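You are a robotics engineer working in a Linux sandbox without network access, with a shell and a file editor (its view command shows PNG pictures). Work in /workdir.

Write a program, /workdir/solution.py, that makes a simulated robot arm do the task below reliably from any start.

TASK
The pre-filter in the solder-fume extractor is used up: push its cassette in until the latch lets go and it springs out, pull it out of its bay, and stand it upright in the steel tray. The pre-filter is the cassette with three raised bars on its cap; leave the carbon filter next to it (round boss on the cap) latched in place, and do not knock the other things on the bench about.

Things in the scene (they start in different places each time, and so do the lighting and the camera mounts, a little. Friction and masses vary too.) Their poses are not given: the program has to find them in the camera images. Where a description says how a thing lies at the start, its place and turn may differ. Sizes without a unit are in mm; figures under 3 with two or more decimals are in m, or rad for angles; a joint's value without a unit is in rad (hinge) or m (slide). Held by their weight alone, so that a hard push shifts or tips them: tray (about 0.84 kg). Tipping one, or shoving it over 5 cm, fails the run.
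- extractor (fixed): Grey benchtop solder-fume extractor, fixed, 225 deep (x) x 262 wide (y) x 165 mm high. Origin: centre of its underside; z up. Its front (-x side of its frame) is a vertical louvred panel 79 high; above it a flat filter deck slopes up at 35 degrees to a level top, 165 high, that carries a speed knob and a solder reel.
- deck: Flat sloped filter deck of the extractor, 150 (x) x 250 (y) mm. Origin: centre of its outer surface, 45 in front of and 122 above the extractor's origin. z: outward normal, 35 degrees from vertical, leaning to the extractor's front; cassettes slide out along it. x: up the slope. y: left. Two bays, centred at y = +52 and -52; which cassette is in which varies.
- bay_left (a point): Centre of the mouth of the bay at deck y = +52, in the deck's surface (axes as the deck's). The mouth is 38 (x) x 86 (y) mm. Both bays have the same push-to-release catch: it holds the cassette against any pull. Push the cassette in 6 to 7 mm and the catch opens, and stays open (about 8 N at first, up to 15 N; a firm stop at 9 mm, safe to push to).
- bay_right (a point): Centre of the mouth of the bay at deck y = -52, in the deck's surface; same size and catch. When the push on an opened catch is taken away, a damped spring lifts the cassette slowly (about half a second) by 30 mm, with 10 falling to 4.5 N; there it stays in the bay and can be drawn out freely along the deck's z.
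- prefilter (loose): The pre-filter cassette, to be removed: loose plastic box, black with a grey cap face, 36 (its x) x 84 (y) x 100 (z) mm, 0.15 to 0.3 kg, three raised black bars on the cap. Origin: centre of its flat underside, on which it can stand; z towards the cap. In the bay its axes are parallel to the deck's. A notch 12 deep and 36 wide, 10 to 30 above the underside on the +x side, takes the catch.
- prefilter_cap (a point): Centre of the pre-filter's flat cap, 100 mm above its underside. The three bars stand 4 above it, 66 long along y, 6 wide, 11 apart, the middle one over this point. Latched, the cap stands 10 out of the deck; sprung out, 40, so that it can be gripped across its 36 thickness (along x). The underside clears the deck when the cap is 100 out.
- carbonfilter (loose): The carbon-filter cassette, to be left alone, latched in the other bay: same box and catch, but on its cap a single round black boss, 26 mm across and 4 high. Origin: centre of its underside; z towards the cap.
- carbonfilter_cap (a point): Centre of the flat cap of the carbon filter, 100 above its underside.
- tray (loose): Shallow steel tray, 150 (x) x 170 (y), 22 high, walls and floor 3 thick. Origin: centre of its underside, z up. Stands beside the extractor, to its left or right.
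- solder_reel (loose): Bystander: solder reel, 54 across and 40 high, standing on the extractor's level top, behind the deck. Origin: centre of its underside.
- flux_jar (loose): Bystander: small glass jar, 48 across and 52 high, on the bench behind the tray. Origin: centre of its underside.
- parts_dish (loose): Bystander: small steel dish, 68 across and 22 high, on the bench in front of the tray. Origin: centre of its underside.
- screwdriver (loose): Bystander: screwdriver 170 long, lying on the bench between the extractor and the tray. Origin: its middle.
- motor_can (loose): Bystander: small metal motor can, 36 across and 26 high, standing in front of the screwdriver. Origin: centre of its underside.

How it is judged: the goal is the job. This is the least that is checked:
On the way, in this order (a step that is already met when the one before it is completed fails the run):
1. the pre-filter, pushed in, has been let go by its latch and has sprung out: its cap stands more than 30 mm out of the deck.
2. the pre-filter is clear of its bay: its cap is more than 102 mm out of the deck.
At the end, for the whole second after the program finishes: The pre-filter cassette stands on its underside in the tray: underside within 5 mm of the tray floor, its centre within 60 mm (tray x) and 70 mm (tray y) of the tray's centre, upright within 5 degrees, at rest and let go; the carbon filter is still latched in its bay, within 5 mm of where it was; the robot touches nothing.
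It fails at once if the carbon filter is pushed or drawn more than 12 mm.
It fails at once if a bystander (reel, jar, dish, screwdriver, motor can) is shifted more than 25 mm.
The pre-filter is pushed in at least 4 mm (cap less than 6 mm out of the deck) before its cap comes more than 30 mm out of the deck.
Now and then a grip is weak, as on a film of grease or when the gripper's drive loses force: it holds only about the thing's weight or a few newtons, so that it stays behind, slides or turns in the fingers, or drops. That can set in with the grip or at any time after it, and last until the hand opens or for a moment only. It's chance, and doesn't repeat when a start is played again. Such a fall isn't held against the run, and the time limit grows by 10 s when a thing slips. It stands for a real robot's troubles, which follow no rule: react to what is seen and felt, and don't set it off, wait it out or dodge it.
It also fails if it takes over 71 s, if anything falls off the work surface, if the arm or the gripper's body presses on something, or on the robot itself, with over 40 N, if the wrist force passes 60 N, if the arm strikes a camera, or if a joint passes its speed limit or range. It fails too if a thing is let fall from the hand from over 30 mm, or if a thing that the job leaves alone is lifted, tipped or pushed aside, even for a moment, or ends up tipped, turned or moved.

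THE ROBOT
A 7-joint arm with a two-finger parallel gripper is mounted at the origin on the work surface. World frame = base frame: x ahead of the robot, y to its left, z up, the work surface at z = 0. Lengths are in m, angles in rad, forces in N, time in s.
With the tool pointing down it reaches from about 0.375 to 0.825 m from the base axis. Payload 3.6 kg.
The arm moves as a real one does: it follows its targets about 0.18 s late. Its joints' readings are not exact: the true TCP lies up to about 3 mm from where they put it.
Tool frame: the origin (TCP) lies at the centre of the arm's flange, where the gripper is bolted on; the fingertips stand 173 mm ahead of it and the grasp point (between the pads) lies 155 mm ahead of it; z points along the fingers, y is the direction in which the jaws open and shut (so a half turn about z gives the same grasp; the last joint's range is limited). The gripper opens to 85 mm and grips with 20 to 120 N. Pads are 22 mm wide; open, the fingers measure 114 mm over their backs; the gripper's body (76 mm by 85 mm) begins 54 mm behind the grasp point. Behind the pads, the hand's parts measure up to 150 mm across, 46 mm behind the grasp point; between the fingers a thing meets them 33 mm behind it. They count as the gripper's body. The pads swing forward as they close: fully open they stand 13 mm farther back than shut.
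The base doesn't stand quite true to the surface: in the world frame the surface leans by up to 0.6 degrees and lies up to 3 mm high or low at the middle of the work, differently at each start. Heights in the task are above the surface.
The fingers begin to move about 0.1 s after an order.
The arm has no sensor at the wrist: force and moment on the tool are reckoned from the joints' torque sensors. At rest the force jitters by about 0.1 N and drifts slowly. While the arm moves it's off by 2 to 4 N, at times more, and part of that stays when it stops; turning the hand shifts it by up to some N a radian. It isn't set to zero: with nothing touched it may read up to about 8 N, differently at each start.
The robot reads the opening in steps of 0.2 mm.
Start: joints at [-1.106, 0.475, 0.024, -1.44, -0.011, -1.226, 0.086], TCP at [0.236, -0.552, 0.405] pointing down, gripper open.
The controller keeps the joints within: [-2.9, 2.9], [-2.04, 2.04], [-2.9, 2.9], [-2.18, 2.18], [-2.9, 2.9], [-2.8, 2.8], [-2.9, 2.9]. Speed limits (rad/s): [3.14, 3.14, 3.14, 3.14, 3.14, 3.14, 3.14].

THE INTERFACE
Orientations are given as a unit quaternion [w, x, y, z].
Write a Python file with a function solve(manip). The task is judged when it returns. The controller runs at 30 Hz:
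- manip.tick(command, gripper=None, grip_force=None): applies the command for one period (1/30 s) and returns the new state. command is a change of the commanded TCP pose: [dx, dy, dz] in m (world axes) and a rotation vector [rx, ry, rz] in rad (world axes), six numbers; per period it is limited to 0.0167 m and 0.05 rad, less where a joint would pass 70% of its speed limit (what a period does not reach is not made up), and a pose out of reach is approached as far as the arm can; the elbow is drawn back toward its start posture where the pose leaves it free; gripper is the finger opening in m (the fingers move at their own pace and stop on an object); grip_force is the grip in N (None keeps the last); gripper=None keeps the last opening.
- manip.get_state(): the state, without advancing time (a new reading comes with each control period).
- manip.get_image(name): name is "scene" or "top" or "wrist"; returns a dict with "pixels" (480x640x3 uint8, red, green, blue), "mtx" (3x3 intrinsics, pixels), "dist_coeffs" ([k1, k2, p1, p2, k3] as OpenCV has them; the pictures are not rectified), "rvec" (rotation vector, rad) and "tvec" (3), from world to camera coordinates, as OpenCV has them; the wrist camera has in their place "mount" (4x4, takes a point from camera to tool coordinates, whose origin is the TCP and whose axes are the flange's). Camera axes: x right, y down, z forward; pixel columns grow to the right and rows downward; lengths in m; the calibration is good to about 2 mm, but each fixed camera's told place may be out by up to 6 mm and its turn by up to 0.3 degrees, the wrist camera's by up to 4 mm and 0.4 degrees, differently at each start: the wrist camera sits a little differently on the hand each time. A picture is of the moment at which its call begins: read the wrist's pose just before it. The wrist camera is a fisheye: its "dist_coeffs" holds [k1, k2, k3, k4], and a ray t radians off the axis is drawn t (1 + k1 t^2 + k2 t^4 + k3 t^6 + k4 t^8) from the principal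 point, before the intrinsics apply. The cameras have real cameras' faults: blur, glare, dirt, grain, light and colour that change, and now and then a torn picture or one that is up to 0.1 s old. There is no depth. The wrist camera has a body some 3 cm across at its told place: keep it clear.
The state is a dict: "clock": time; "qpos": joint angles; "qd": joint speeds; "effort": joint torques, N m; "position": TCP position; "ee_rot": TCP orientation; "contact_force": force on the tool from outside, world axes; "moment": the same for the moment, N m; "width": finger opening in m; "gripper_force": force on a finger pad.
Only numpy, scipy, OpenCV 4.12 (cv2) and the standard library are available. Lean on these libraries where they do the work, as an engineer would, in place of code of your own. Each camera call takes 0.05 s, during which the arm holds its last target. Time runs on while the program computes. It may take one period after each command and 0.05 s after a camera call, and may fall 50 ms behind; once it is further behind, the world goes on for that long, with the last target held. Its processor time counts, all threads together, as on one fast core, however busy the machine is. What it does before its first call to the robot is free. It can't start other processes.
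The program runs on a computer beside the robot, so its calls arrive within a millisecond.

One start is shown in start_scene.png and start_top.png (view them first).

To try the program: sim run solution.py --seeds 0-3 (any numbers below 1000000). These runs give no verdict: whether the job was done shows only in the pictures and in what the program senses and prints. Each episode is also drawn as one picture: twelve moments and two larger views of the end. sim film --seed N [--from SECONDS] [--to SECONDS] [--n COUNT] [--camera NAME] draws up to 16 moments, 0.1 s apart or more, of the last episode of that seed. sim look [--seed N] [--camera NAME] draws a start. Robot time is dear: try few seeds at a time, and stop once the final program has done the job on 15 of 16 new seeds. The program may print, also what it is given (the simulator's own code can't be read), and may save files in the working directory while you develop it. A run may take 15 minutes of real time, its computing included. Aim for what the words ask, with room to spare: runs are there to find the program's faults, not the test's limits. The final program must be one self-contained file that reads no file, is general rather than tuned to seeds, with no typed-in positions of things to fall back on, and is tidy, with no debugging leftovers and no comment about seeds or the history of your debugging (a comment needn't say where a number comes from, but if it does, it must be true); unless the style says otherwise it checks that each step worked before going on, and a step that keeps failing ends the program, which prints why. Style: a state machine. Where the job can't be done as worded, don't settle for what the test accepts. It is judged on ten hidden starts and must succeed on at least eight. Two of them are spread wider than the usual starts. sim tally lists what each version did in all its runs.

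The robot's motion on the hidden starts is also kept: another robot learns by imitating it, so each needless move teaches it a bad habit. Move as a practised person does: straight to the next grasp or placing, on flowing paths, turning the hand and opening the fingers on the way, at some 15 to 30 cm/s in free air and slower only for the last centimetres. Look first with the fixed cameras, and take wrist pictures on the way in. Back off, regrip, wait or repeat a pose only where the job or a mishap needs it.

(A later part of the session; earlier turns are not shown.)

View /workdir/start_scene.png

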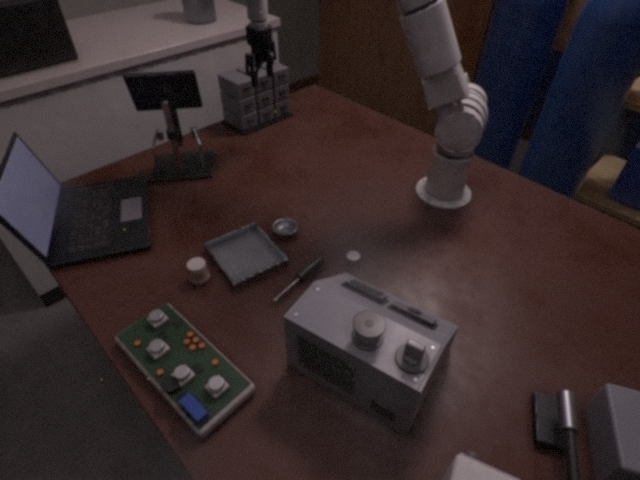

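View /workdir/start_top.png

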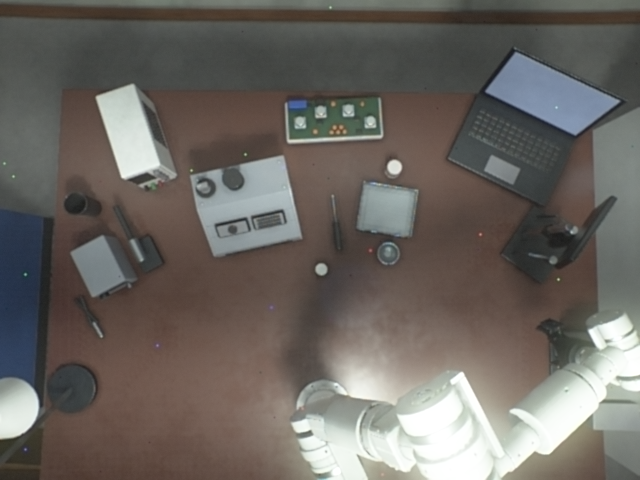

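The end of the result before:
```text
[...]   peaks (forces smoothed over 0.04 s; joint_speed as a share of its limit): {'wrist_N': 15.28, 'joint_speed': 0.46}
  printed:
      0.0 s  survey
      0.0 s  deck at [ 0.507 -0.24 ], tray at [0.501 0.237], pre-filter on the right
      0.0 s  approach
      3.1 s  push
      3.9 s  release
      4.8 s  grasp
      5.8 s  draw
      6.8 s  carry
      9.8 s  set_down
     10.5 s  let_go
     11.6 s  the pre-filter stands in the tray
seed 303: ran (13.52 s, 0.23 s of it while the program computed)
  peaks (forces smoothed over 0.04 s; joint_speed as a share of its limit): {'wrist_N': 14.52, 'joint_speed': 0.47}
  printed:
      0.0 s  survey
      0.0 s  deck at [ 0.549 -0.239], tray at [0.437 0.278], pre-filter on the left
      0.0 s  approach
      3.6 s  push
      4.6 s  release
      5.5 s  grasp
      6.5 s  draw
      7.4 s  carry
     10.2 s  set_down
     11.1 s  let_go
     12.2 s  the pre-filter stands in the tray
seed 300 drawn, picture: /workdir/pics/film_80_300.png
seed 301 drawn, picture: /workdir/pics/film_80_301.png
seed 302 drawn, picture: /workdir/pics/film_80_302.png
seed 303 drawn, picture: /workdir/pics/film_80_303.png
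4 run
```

```bash
cd /workdir && cat > dev/ends.py <<'E'
import sys,glob,os,cv2,numpy as np
rows=[]
for s in sys.argv[1:]:
    f=max(glob.glob(f'pics/film_*_{s}.png'),key=os.path.getmtime);im=cv2.imread(f)
    sc=cv2.resize(im[450:675,900:1200],(600,450),interpolation=cv2.INTER_CUBIC)
    r=np.hstack([sc,im[675:1125]]);cv2.putText(r,s,(10,60),0,1,(0,255,255),2);rows.append(r)
cv2.imwrite('pics/ends.png',np.vstack(rows))
E
python3 dev/ends.py 300 301 302 303
```

View /workdir/pics/ends.png

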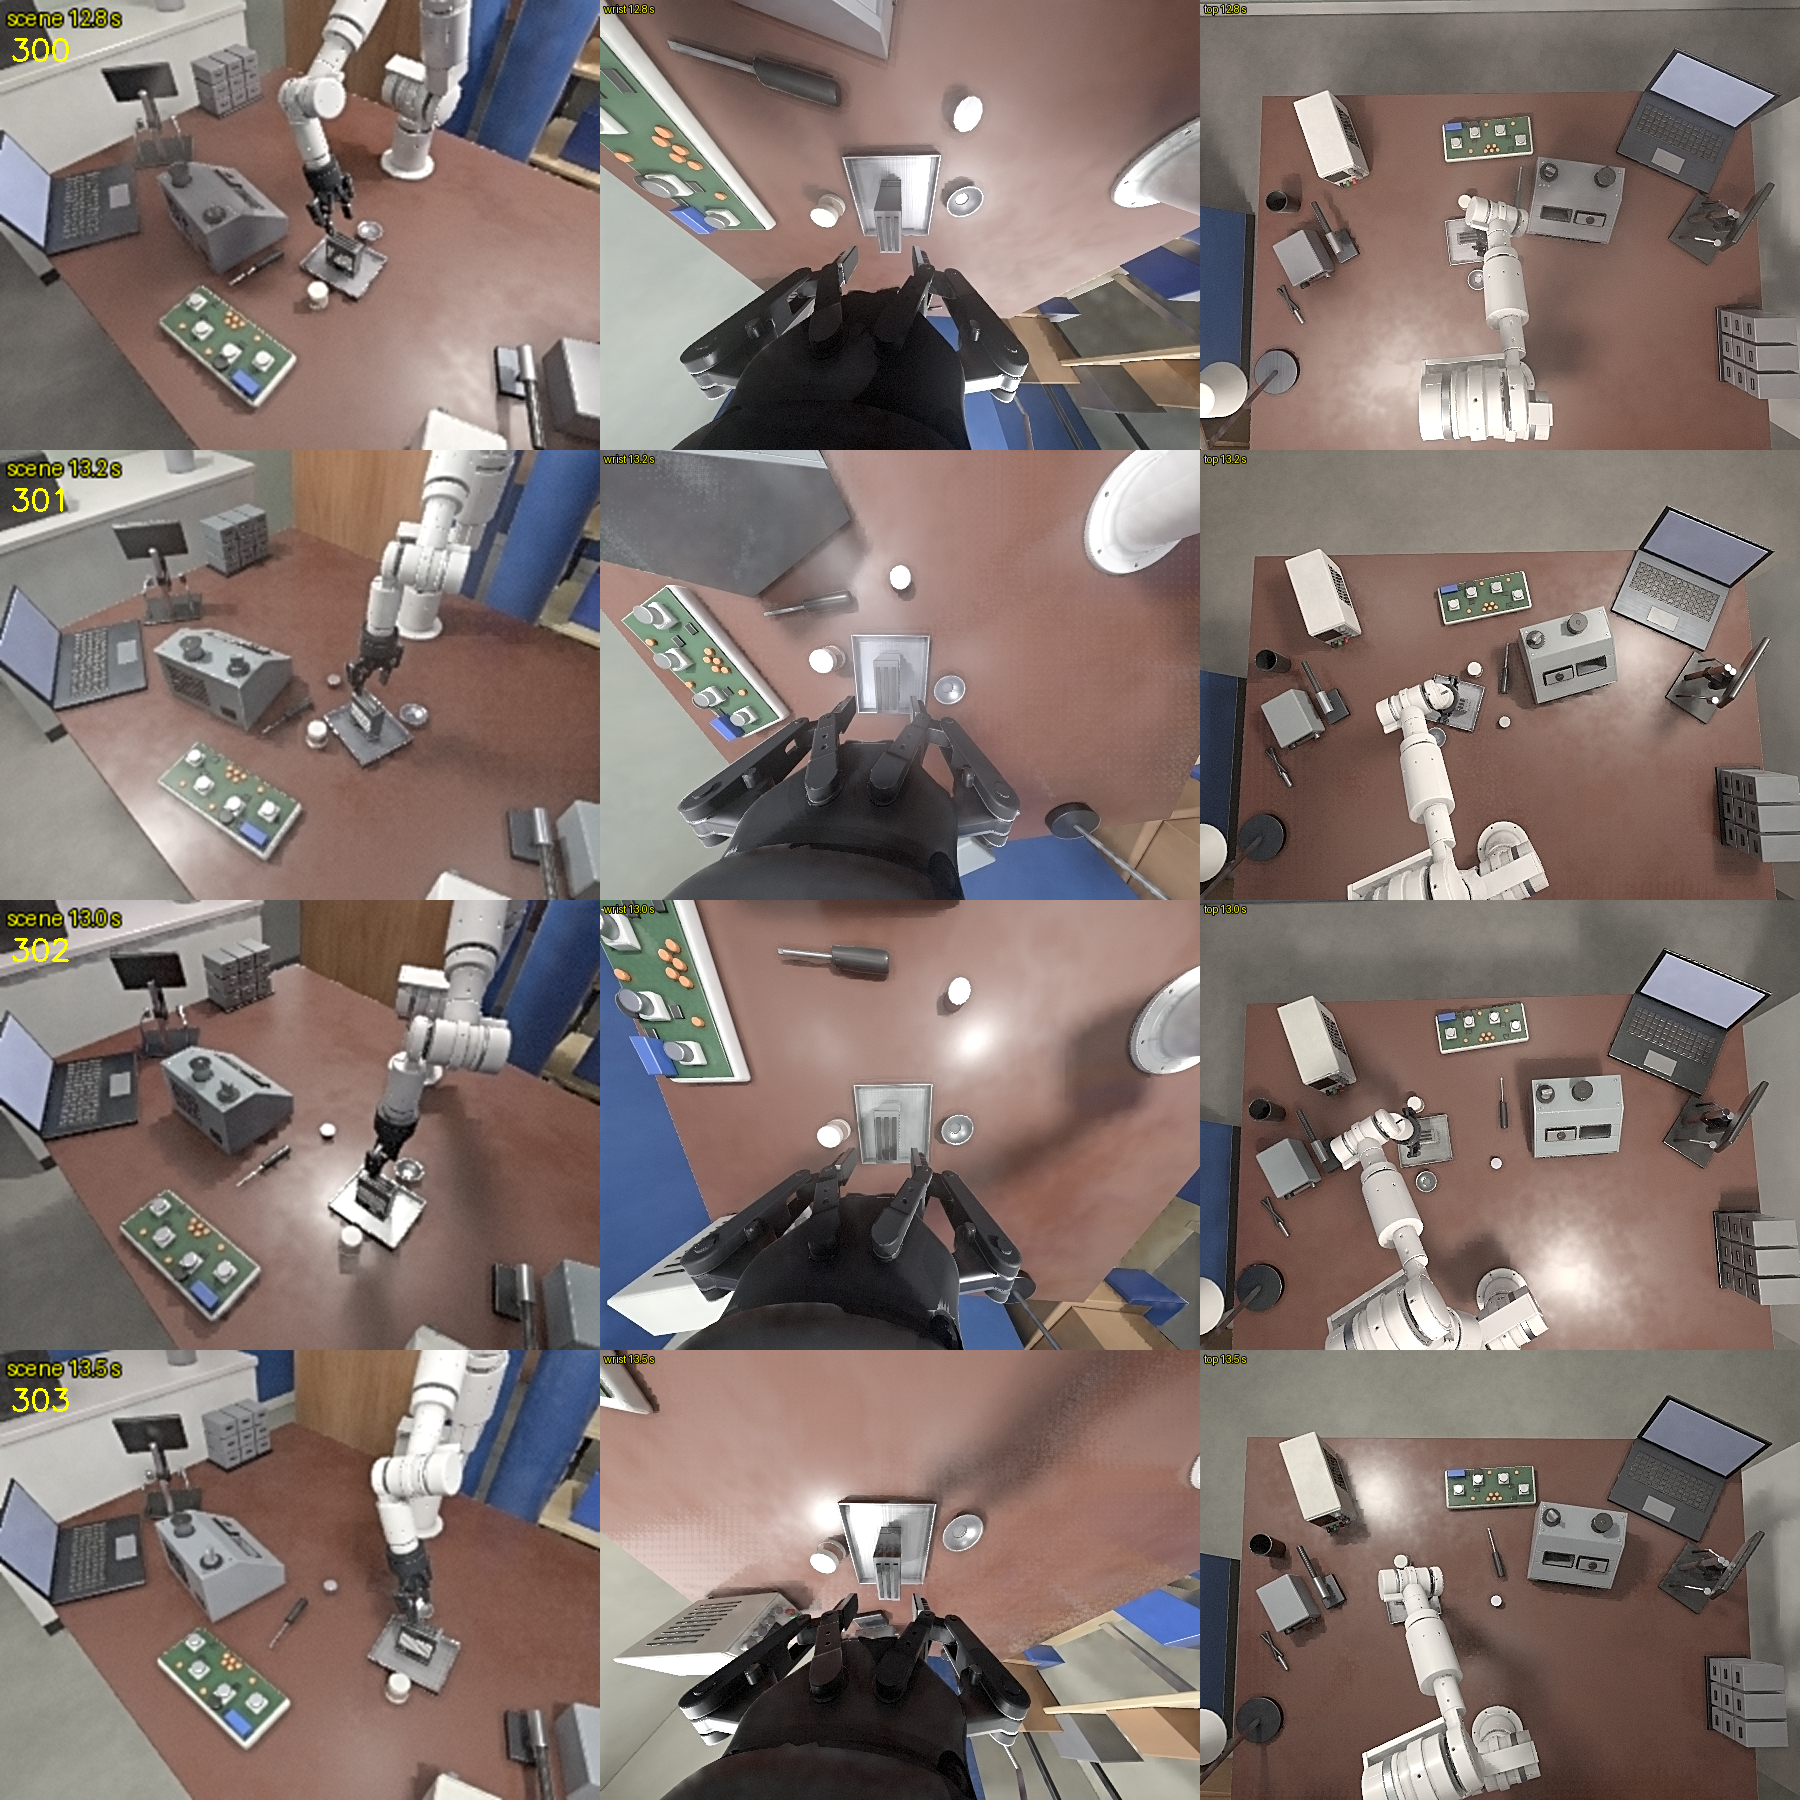

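```bash
cd /workdir && sim run solution.py --seeds 304-307 2>&1 | tee data/final3.log; python3 dev/ends.py 304 305 306 307
```

View /workdir/pics/ends.png

```text
seed 304: ran (14.58 s, 0.27 s of it while the program computed)
  peaks (forces smoothed over 0.04 s; joint_speed as a share of its limit): {'wrist_N': 17.04, 'joint_speed': 0.66}
  printed:
      0.0 s  survey
      0.0 s  deck at [0.54  0.244], tray at [ 0.452 -0.236], pre-filter on the right
      0.0 s  approach
      5.2 s  push
      6.0 s  release
      6.9 s  grasp
      7.9 s  draw
      8.8 s  carry
     11.4 s  set_down
     12.1 s  let_go
     13.2 s  the pre-filter stands in the tray
seed 305: ran (13.26 s, 0.28 s of it while the program computed)
  peaks (forces smoothed over 0.04 s; joint_speed as a share of its limit): {'wrist_N': 13.45, 'joint_speed': 0.46}
  printed:
      0.0 s  survey
      0.0 s  deck at [ 0.493 -0.212], tray at [0.55  0.258], pre-filter on the left
      0.0 s  approach
      3.5 s  push
      4.6 s  release
      5.5 s  grasp
      6.5 s  draw
      7.4 s  carry
     10.1 s  set_down
     10.8 s  let_go
     11.9 s  the pre-filter stands in the tray
seed 306: ran (12.75 s, 0.23 s of it while the program computed)
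  peaks (forces smoothed over 0.04 s; joint_speed as a share of its limit): {'wrist_N': 14.8, 'joint_speed': 0.36}
  printed:
      0.0 s  survey
      0.0 s  deck at [ 0.558 -0.213], tray at [0.461 0.168], pre-filter on the right
      0.0 s  approach
      3.3 s  push
      4.2 s  release
      5.2 s  grasp
      6.2 s  draw
      7.1 s  carry
      9.9 s  set_down
     10.3 s  let_go
     11.4 s  the pre-filter stands in the tray
seed 307: ran (14.76 s, 0.31 s of it while the program computed)
  peaks (forces smoothed over 0.04 s; joint_speed as a share of its limit): {'wrist_N': 13.38, 'joint_speed': 0.61}
  printed:
      0.0 s  survey
      0.0 s  deck at [0.548 0.23 ], tray at [ 0.594 -0.253], pre-filter on the right
      0.0 s  approach
      5.1 s  push
      6.0 s  release
      6.9 s  grasp
      7.9 s  draw
      8.8 s  carry
     11.4 s  set_down
     12.3 s  let_go
     13.4 s  the pre-filter stands in the tray
seed 304 drawn, picture: /workdir/pics/film_84_304.png
seed 305 drawn, picture: /workdir/pics/film_84_305.png
seed 306 drawn, picture: /workdir/pics/film_84_306.png
seed 307 drawn, picture: /workdir/pics/film_84_307.png
4 run
```

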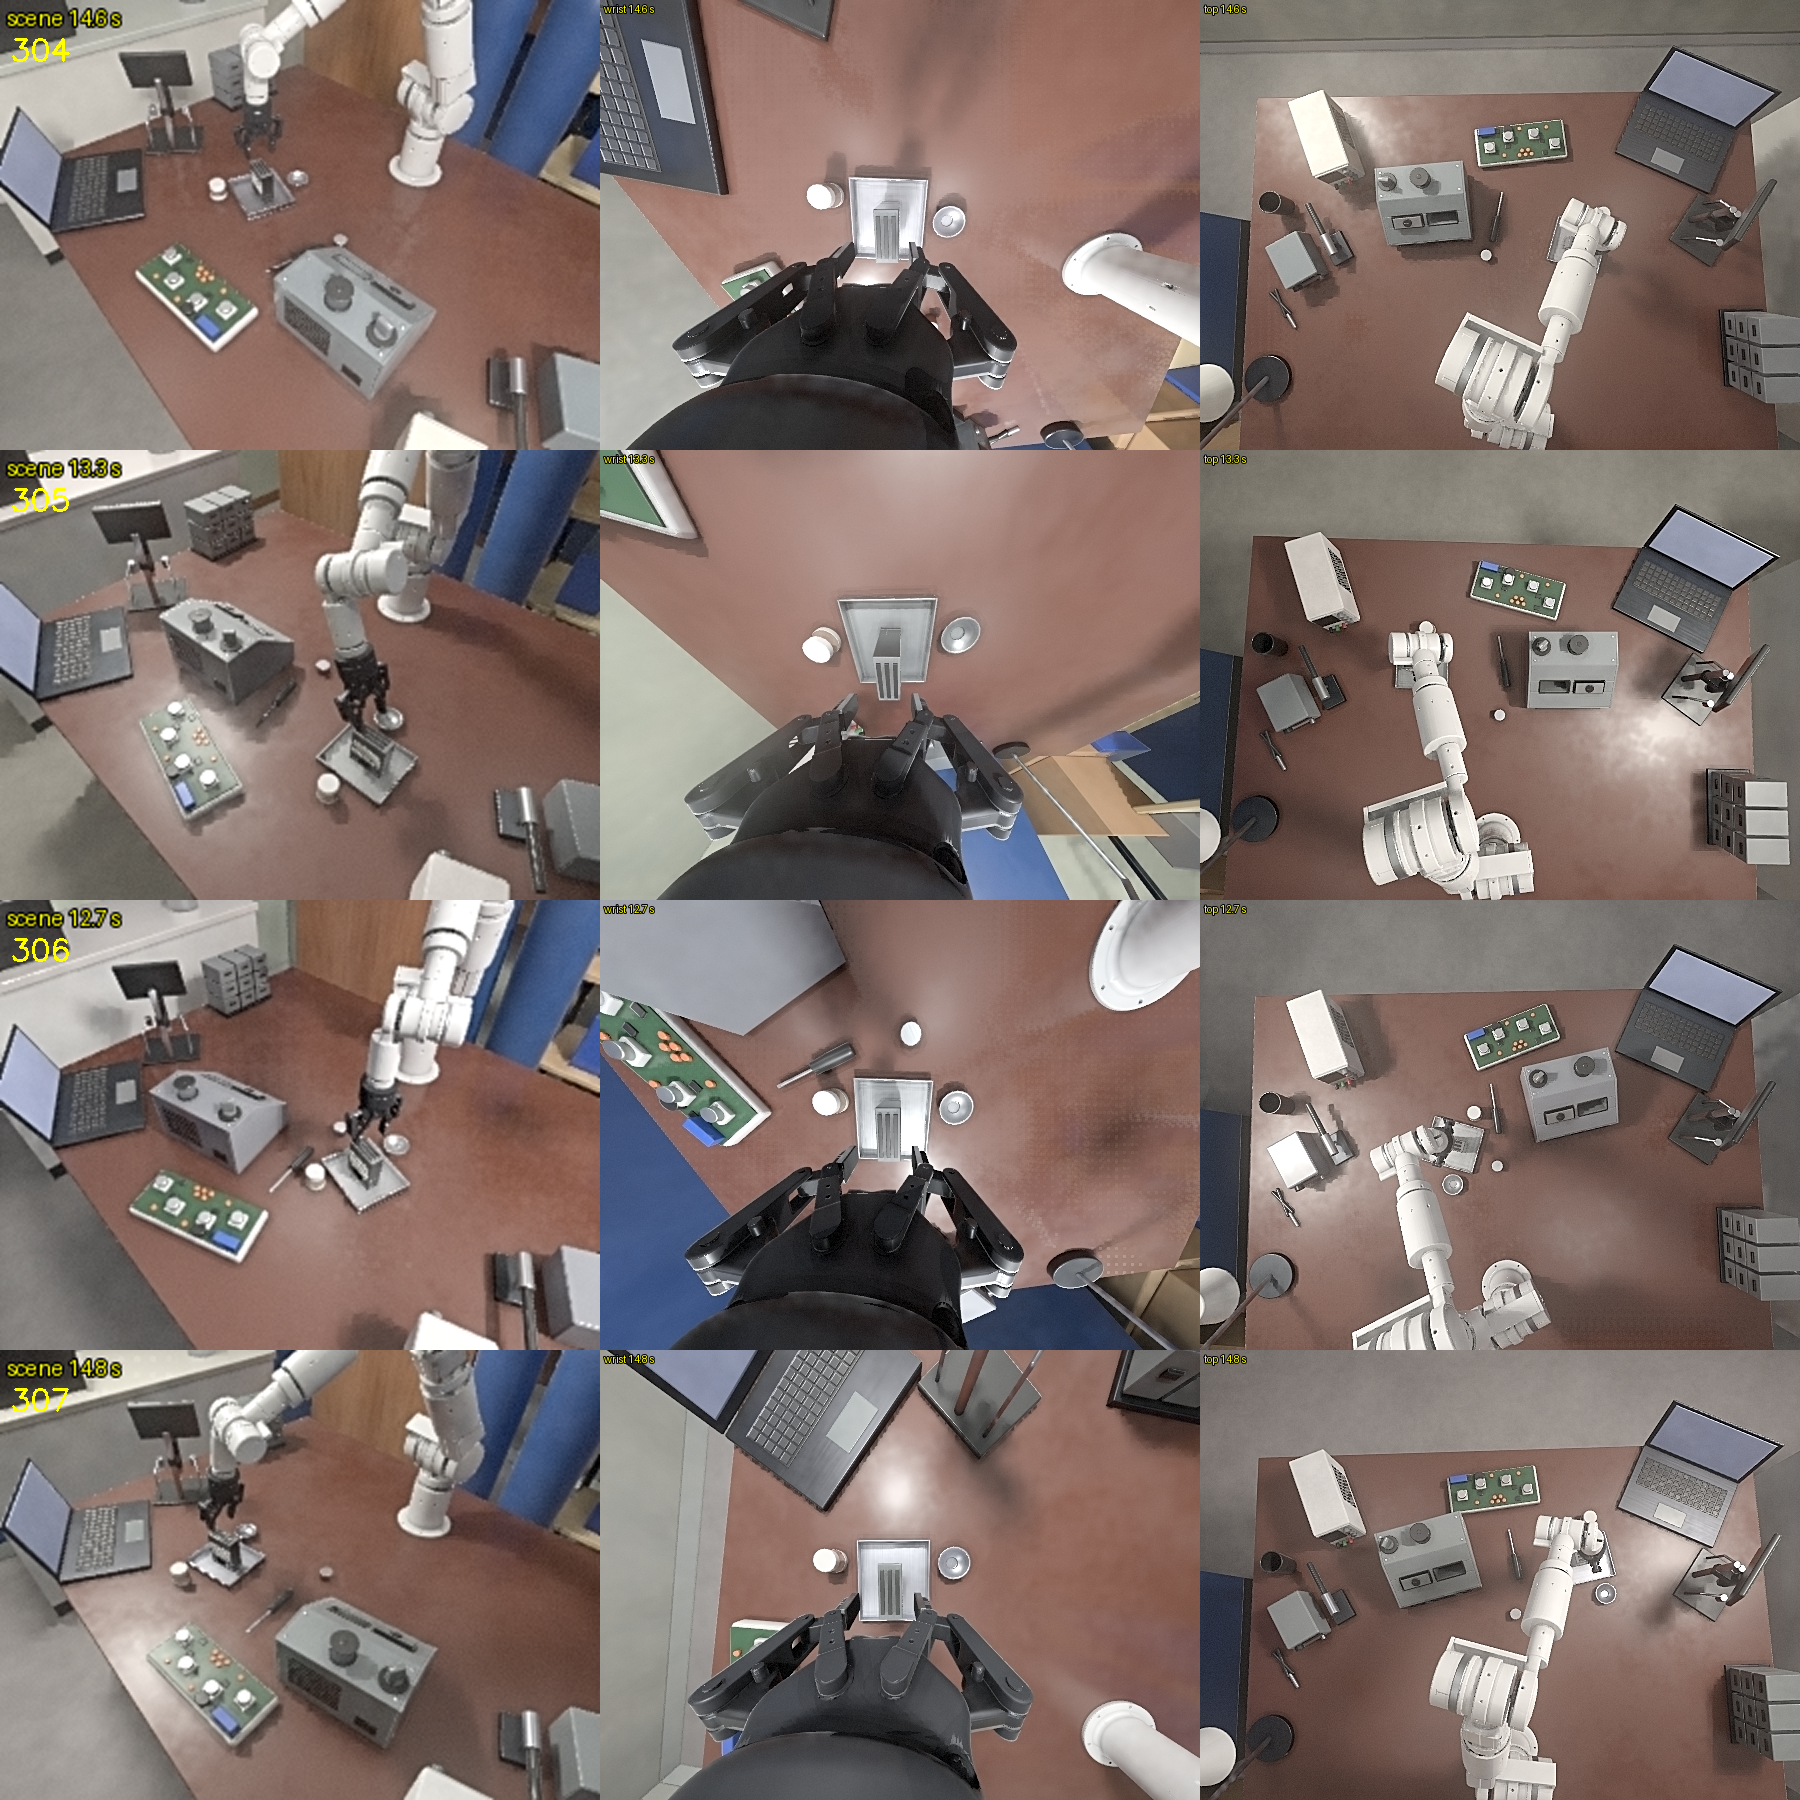

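```bash
cd /workdir && sim run solution.py --seeds 308-311 2>&1 | tee data/final4.log; python3 dev/ends.py 308 309 310 311
```

View /workdir/pics/ends.png

```text
seed 308: ran (13.57 s, 0.29 s of it while the program computed)
  peaks (forces smoothed over 0.04 s; joint_speed as a share of its limit): {'wrist_N': 14.14, 'joint_speed': 0.48}
  printed:
      0.0 s  survey
      0.0 s  deck at [ 0.503 -0.244], tray at [0.503 0.347], pre-filter on the right
      0.0 s  approach
      3.1 s  push
      4.0 s  release
      4.9 s  grasp
      5.9 s  draw
      6.8 s  carry
     10.3 s  set_down
     11.1 s  let_go
     12.2 s  the pre-filter stands in the tray
seed 309: ran (14.2 s, 0.35 s of it while the program computed)
  peaks (forces smoothed over 0.04 s; joint_speed as a share of its limit): {'wrist_N': 14.34, 'joint_speed': 0.69}
  printed:
      0.0 s  survey
      0.0 s  deck at [0.523 0.193], tray at [ 0.55  -0.154], pre-filter on the right
      0.0 s  approach
      5.0 s  push
      5.8 s  release
      6.8 s  grasp
      7.8 s  draw
      8.7 s  carry
     10.8 s  set_down
     11.7 s  let_go
     12.8 s  the pre-filter stands in the tray
seed 310: ran (15.56 s, 0.31 s of it while the program computed)
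  peaks (forces smoothed over 0.04 s; joint_speed as a share of its limit): {'wrist_N': 14.01, 'joint_speed': 0.44}
  printed:
      0.0 s  survey
      0.0 s  deck at [0.54  0.242], tray at [ 0.666 -0.152], pre-filter on the left
      0.0 s  approach
      5.8 s  push
      6.7 s  release
      7.6 s  grasp
      8.6 s  draw
      9.5 s  carry
     12.3 s  set_down
     13.1 s  let_go
     14.2 s  the pre-filter stands in the tray
seed 311: ran (14.71 s, 0.68 s of it while the program computed)
  peaks (forces smoothed over 0.04 s; joint_speed as a share of its limit): {'wrist_N': 20.35, 'joint_speed': 0.68}
  printed:
      0.0 s  survey
      0.0 s  deck at [0.514 0.226], tray at [ 0.569 -0.196], pre-filter on the right
      0.0 s  approach
      5.1 s  push
      5.9 s  release
      6.8 s  grasp
      7.8 s  draw
      8.7 s  carry
     11.6 s  set_down
     12.2 s  let_go
     13.4 s  the pre-filter stands in the tray
seed 308 drawn, picture: /workdir/pics/film_88_308.png
seed 309 drawn, picture: /workdir/pics/film_88_309.png
seed 310 drawn, picture: /workdir/pics/film_88_310.png
seed 311 drawn, picture: /workdir/pics/film_88_311.png
4 run
```

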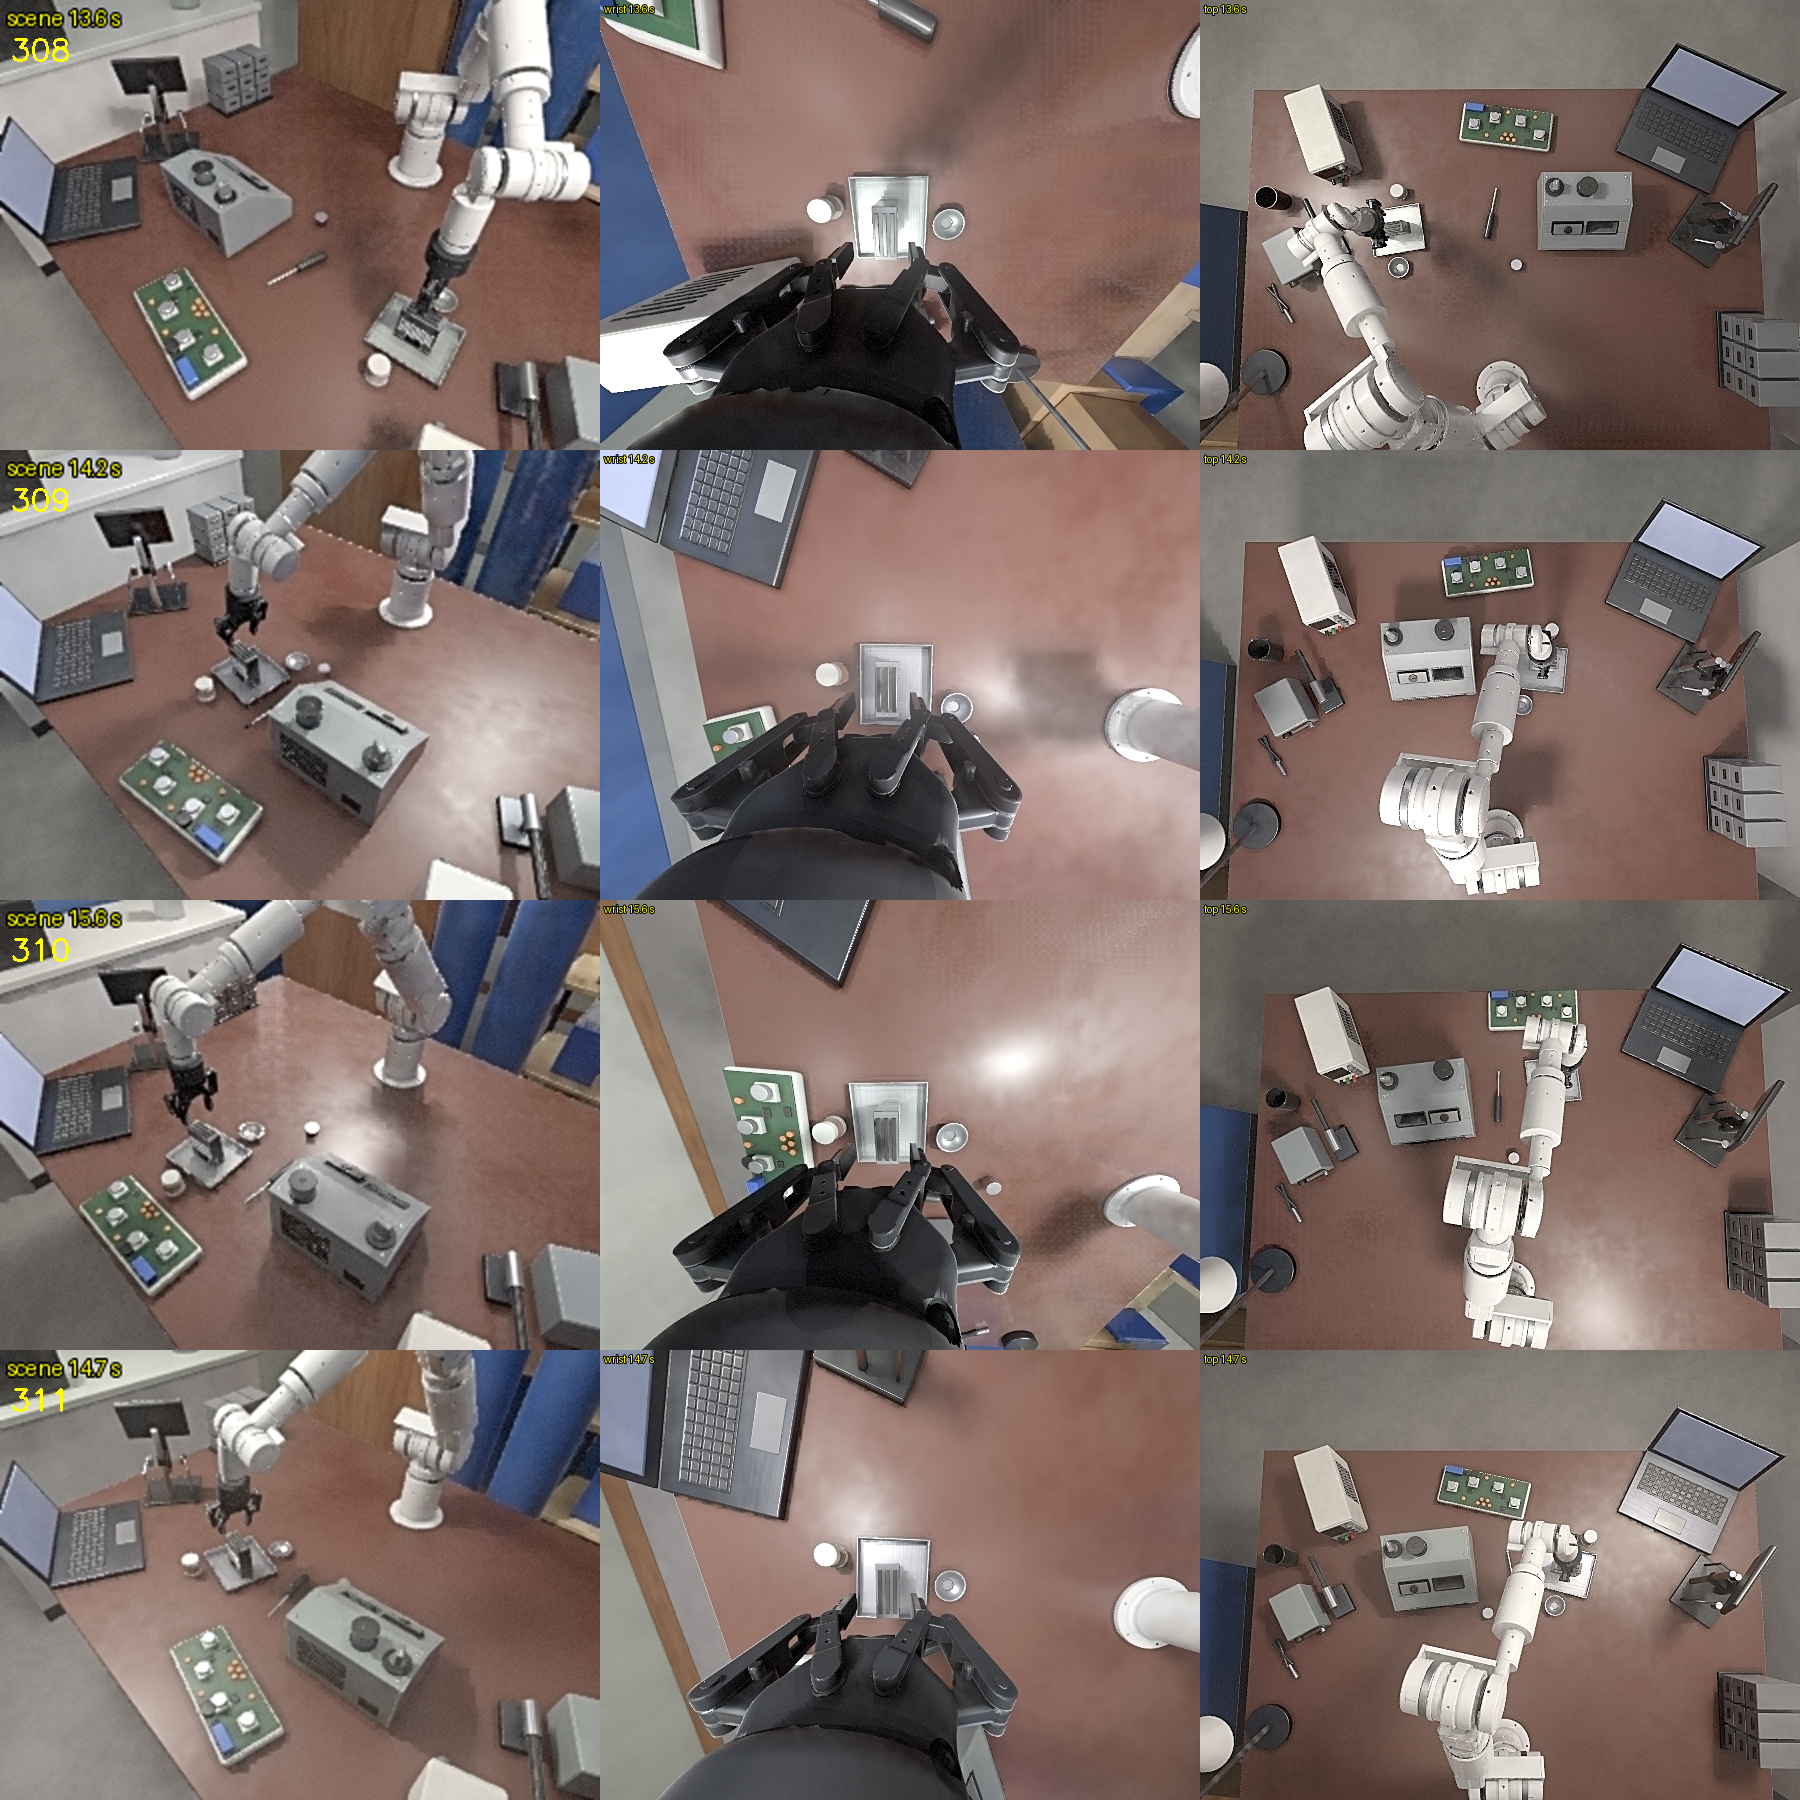

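```bash
cd /workdir && sim run solution.py --seeds 312-315 2>&1 | tee data/final5.log; python3 dev/ends.py 312 313 314 315; sim tally | tail -5; md5sum solution.py
```

View /workdir/pics/ends.png

```text
seed 312: ran (14.76 s, 0.28 s of it while the program computed)
  peaks (forces smoothed over 0.04 s; joint_speed as a share of its limit): {'wrist_N': 17.07, 'joint_speed': 0.65}
  printed:
      0.0 s  survey
      0.0 s  deck at [0.528 0.225], tray at [ 0.651 -0.125], pre-filter on the right
      0.0 s  approach
      5.3 s  push
      6.2 s  release
      7.2 s  grasp
      8.2 s  draw
      9.1 s  carry
     11.6 s  set_down
     12.3 s  let_go
     13.4 s  the pre-filter stands in the tray
seed 313: ran (14.5 s, 0.28 s of it while the program computed)
  peaks (forces smoothed over 0.04 s; joint_speed as a share of its limit): {'wrist_N': 15.78, 'joint_speed': 0.62}
  printed:
      0.0 s  survey
      0.0 s  deck at [0.545 0.233], tray at [ 0.558 -0.159], pre-filter on the right
      0.0 s  approach
      5.2 s  push
      6.1 s  release
      7.0 s  grasp
      8.0 s  draw
      8.9 s  carry
     11.2 s  set_down
     12.0 s  let_go
     13.2 s  the pre-filter stands in the tray
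seed 314: ran (13.47 s, 0.29 s of it while the program computed)
  peaks (forces smoothed over 0.04 s; joint_speed as a share of its limit): {'wrist_N': 12.83, 'joint_speed': 0.44}
  printed:
      0.0 s  survey
      0.0 s  deck at [ 0.495 -0.238], tray at [0.653 0.222], pre-filter on the left
      0.0 s  approach
      3.5 s  push
      4.6 s  release
      5.6 s  grasp
      6.5 s  draw
      7.4 s  carry
     10.3 s  set_down
     11.0 s  let_go
     12.1 s  the pre-filter stands in the tray
seed 315: ran (15.13 s, 0.23 s of it while the program computed)
  peaks (forces smoothed over 0.04 s; joint_speed as a share of its limit): {'wrist_N': 12.5, 'joint_speed': 0.48}
  printed:
      0.0 s  survey
      0.0 s  deck at [0.55  0.233], tray at [ 0.655 -0.127], pre-filter on the right
      0.0 s  approach
      5.1 s  push
      5.9 s  release
      6.8 s  grasp
      7.8 s  draw
      8.0 s  the cassette slips in the fingers
      8.0 s  regrip
      8.4 s  grasp
      8.9 s  draw
      9.8 s  carry
      9.8 s  the grip sags: squeezing harder
     12.1 s  set_down
     12.7 s  let_go
     13.8 s  the pre-filter stands in the tray
seed 312 drawn, picture: /workdir/pics/film_92_312.png
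seed 313 drawn, picture: /workdir/pics/film_92_313.png
seed 314 drawn, picture: /workdir/pics/film_92_314.png
seed 315 drawn, picture: /workdir/pics/film_92_315.png
4 run
version 12, dev/run.py: 2 runs, on seeds 17-18; peak wrist force 20 N, highest fall 85 mm, largest shift of a thing to be left alone 142 mm
version 13, dev/run.py: 4 runs, on seeds 20-23; peak wrist force 26 N, highest fall 102 mm, largest shift of a thing to be left alone 30 mm
version 14, solution.py: 4 runs, on seeds 200-203; peak wrist force 16 N, highest fall 0 mm, largest shift of a thing to be left alone 0 mm
version 15, dev/run.py: 1 runs, on seeds 203; peak wrist force 14 N, highest fall 0 mm, largest shift of a thing to be left alone 0 mm
version 16, solution.py as it stands: 16 runs, on seeds 300-315; peak wrist force 20 N, highest fall 0 mm, largest shift of a thing to be left alone 0 mm
9d49cc4671441cbbb00ad6959a6e5211  solution.py
```

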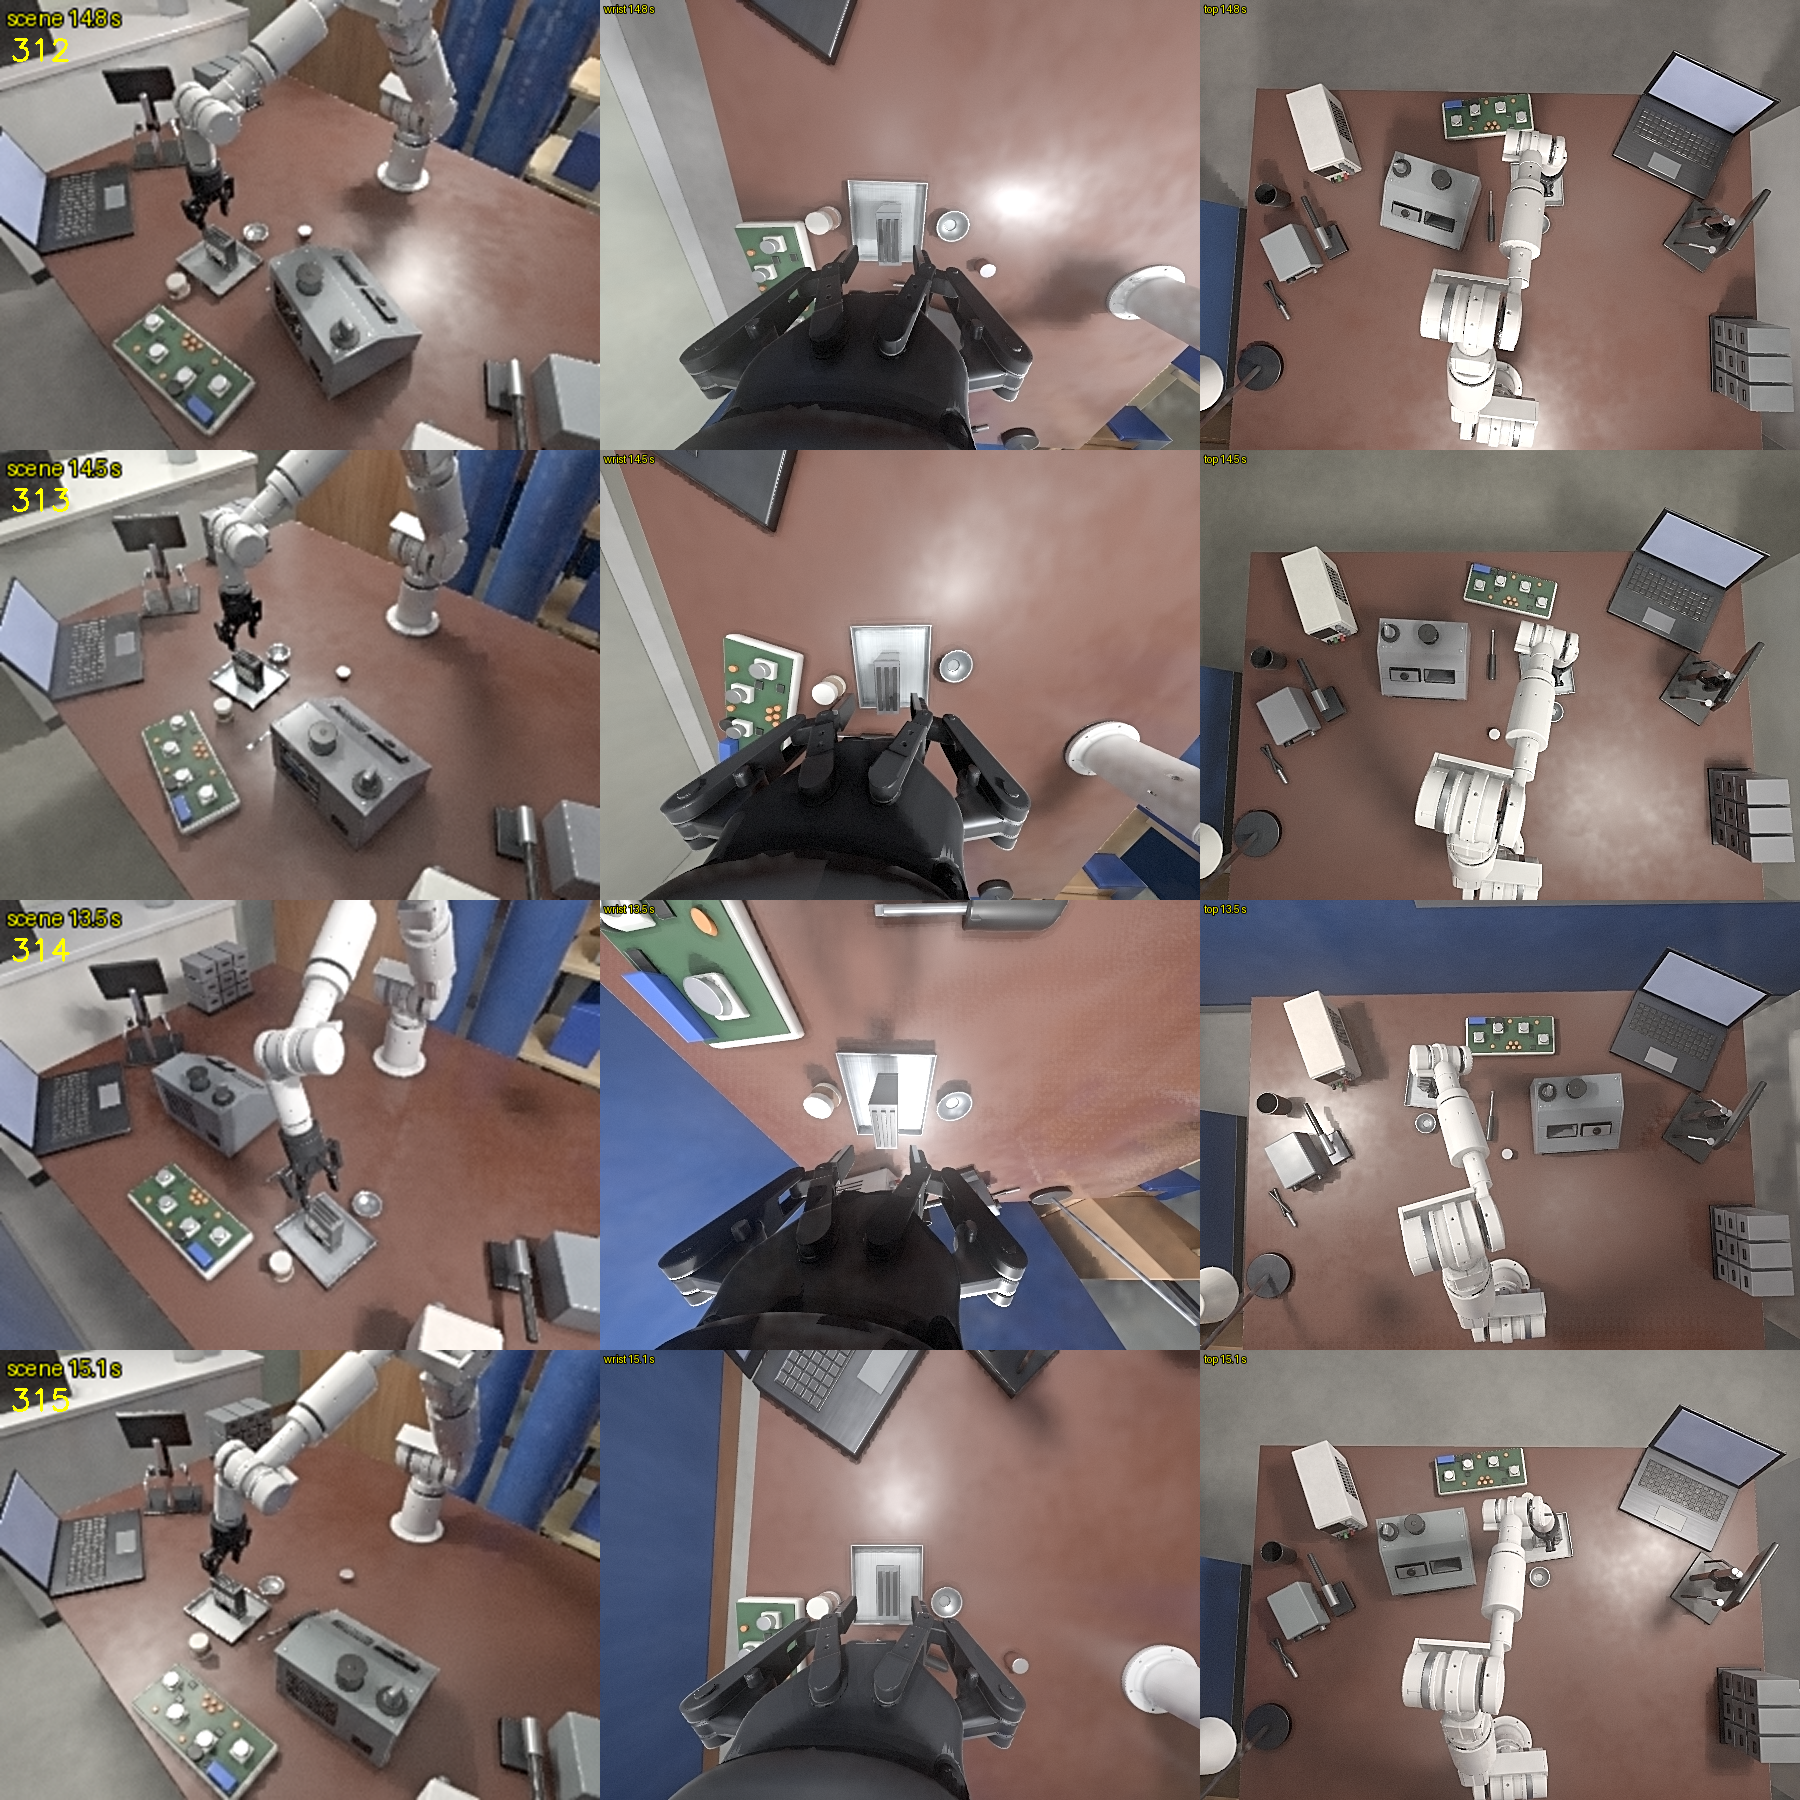

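```bash
cd /workdir && grep -niE "dbg|seed|open\(|pickle|todo" solution.py; grep -n "print(" solution.py; wc -l solution.py; python3 - <<'E'
import ast,re
s=open('solution.py').read();t=ast.parse(s)
names={n.name for n in ast.walk(t) if isinstance(n,(ast.FunctionDef,ast.ClassDef))}|{n.id for n in ast.walk(t) if isinstance(n,ast.Name) and isinstance(n.ctx,ast.Store)}|{a.asname or a.name for n in ast.walk(t) if isinstance(n,(ast.Import,ast.ImportFrom)) for a in n.names}
print('used once:',[n for n in names if len(re.findall(r'\b'+n+r'\b',s))<2])
E
```

```text
641:        print(f'{self.arm.clock:5.1f} s  {text}')
1034:        print(f'stopped: {failure}')
1034 solution.py
used once: ['solve']
```

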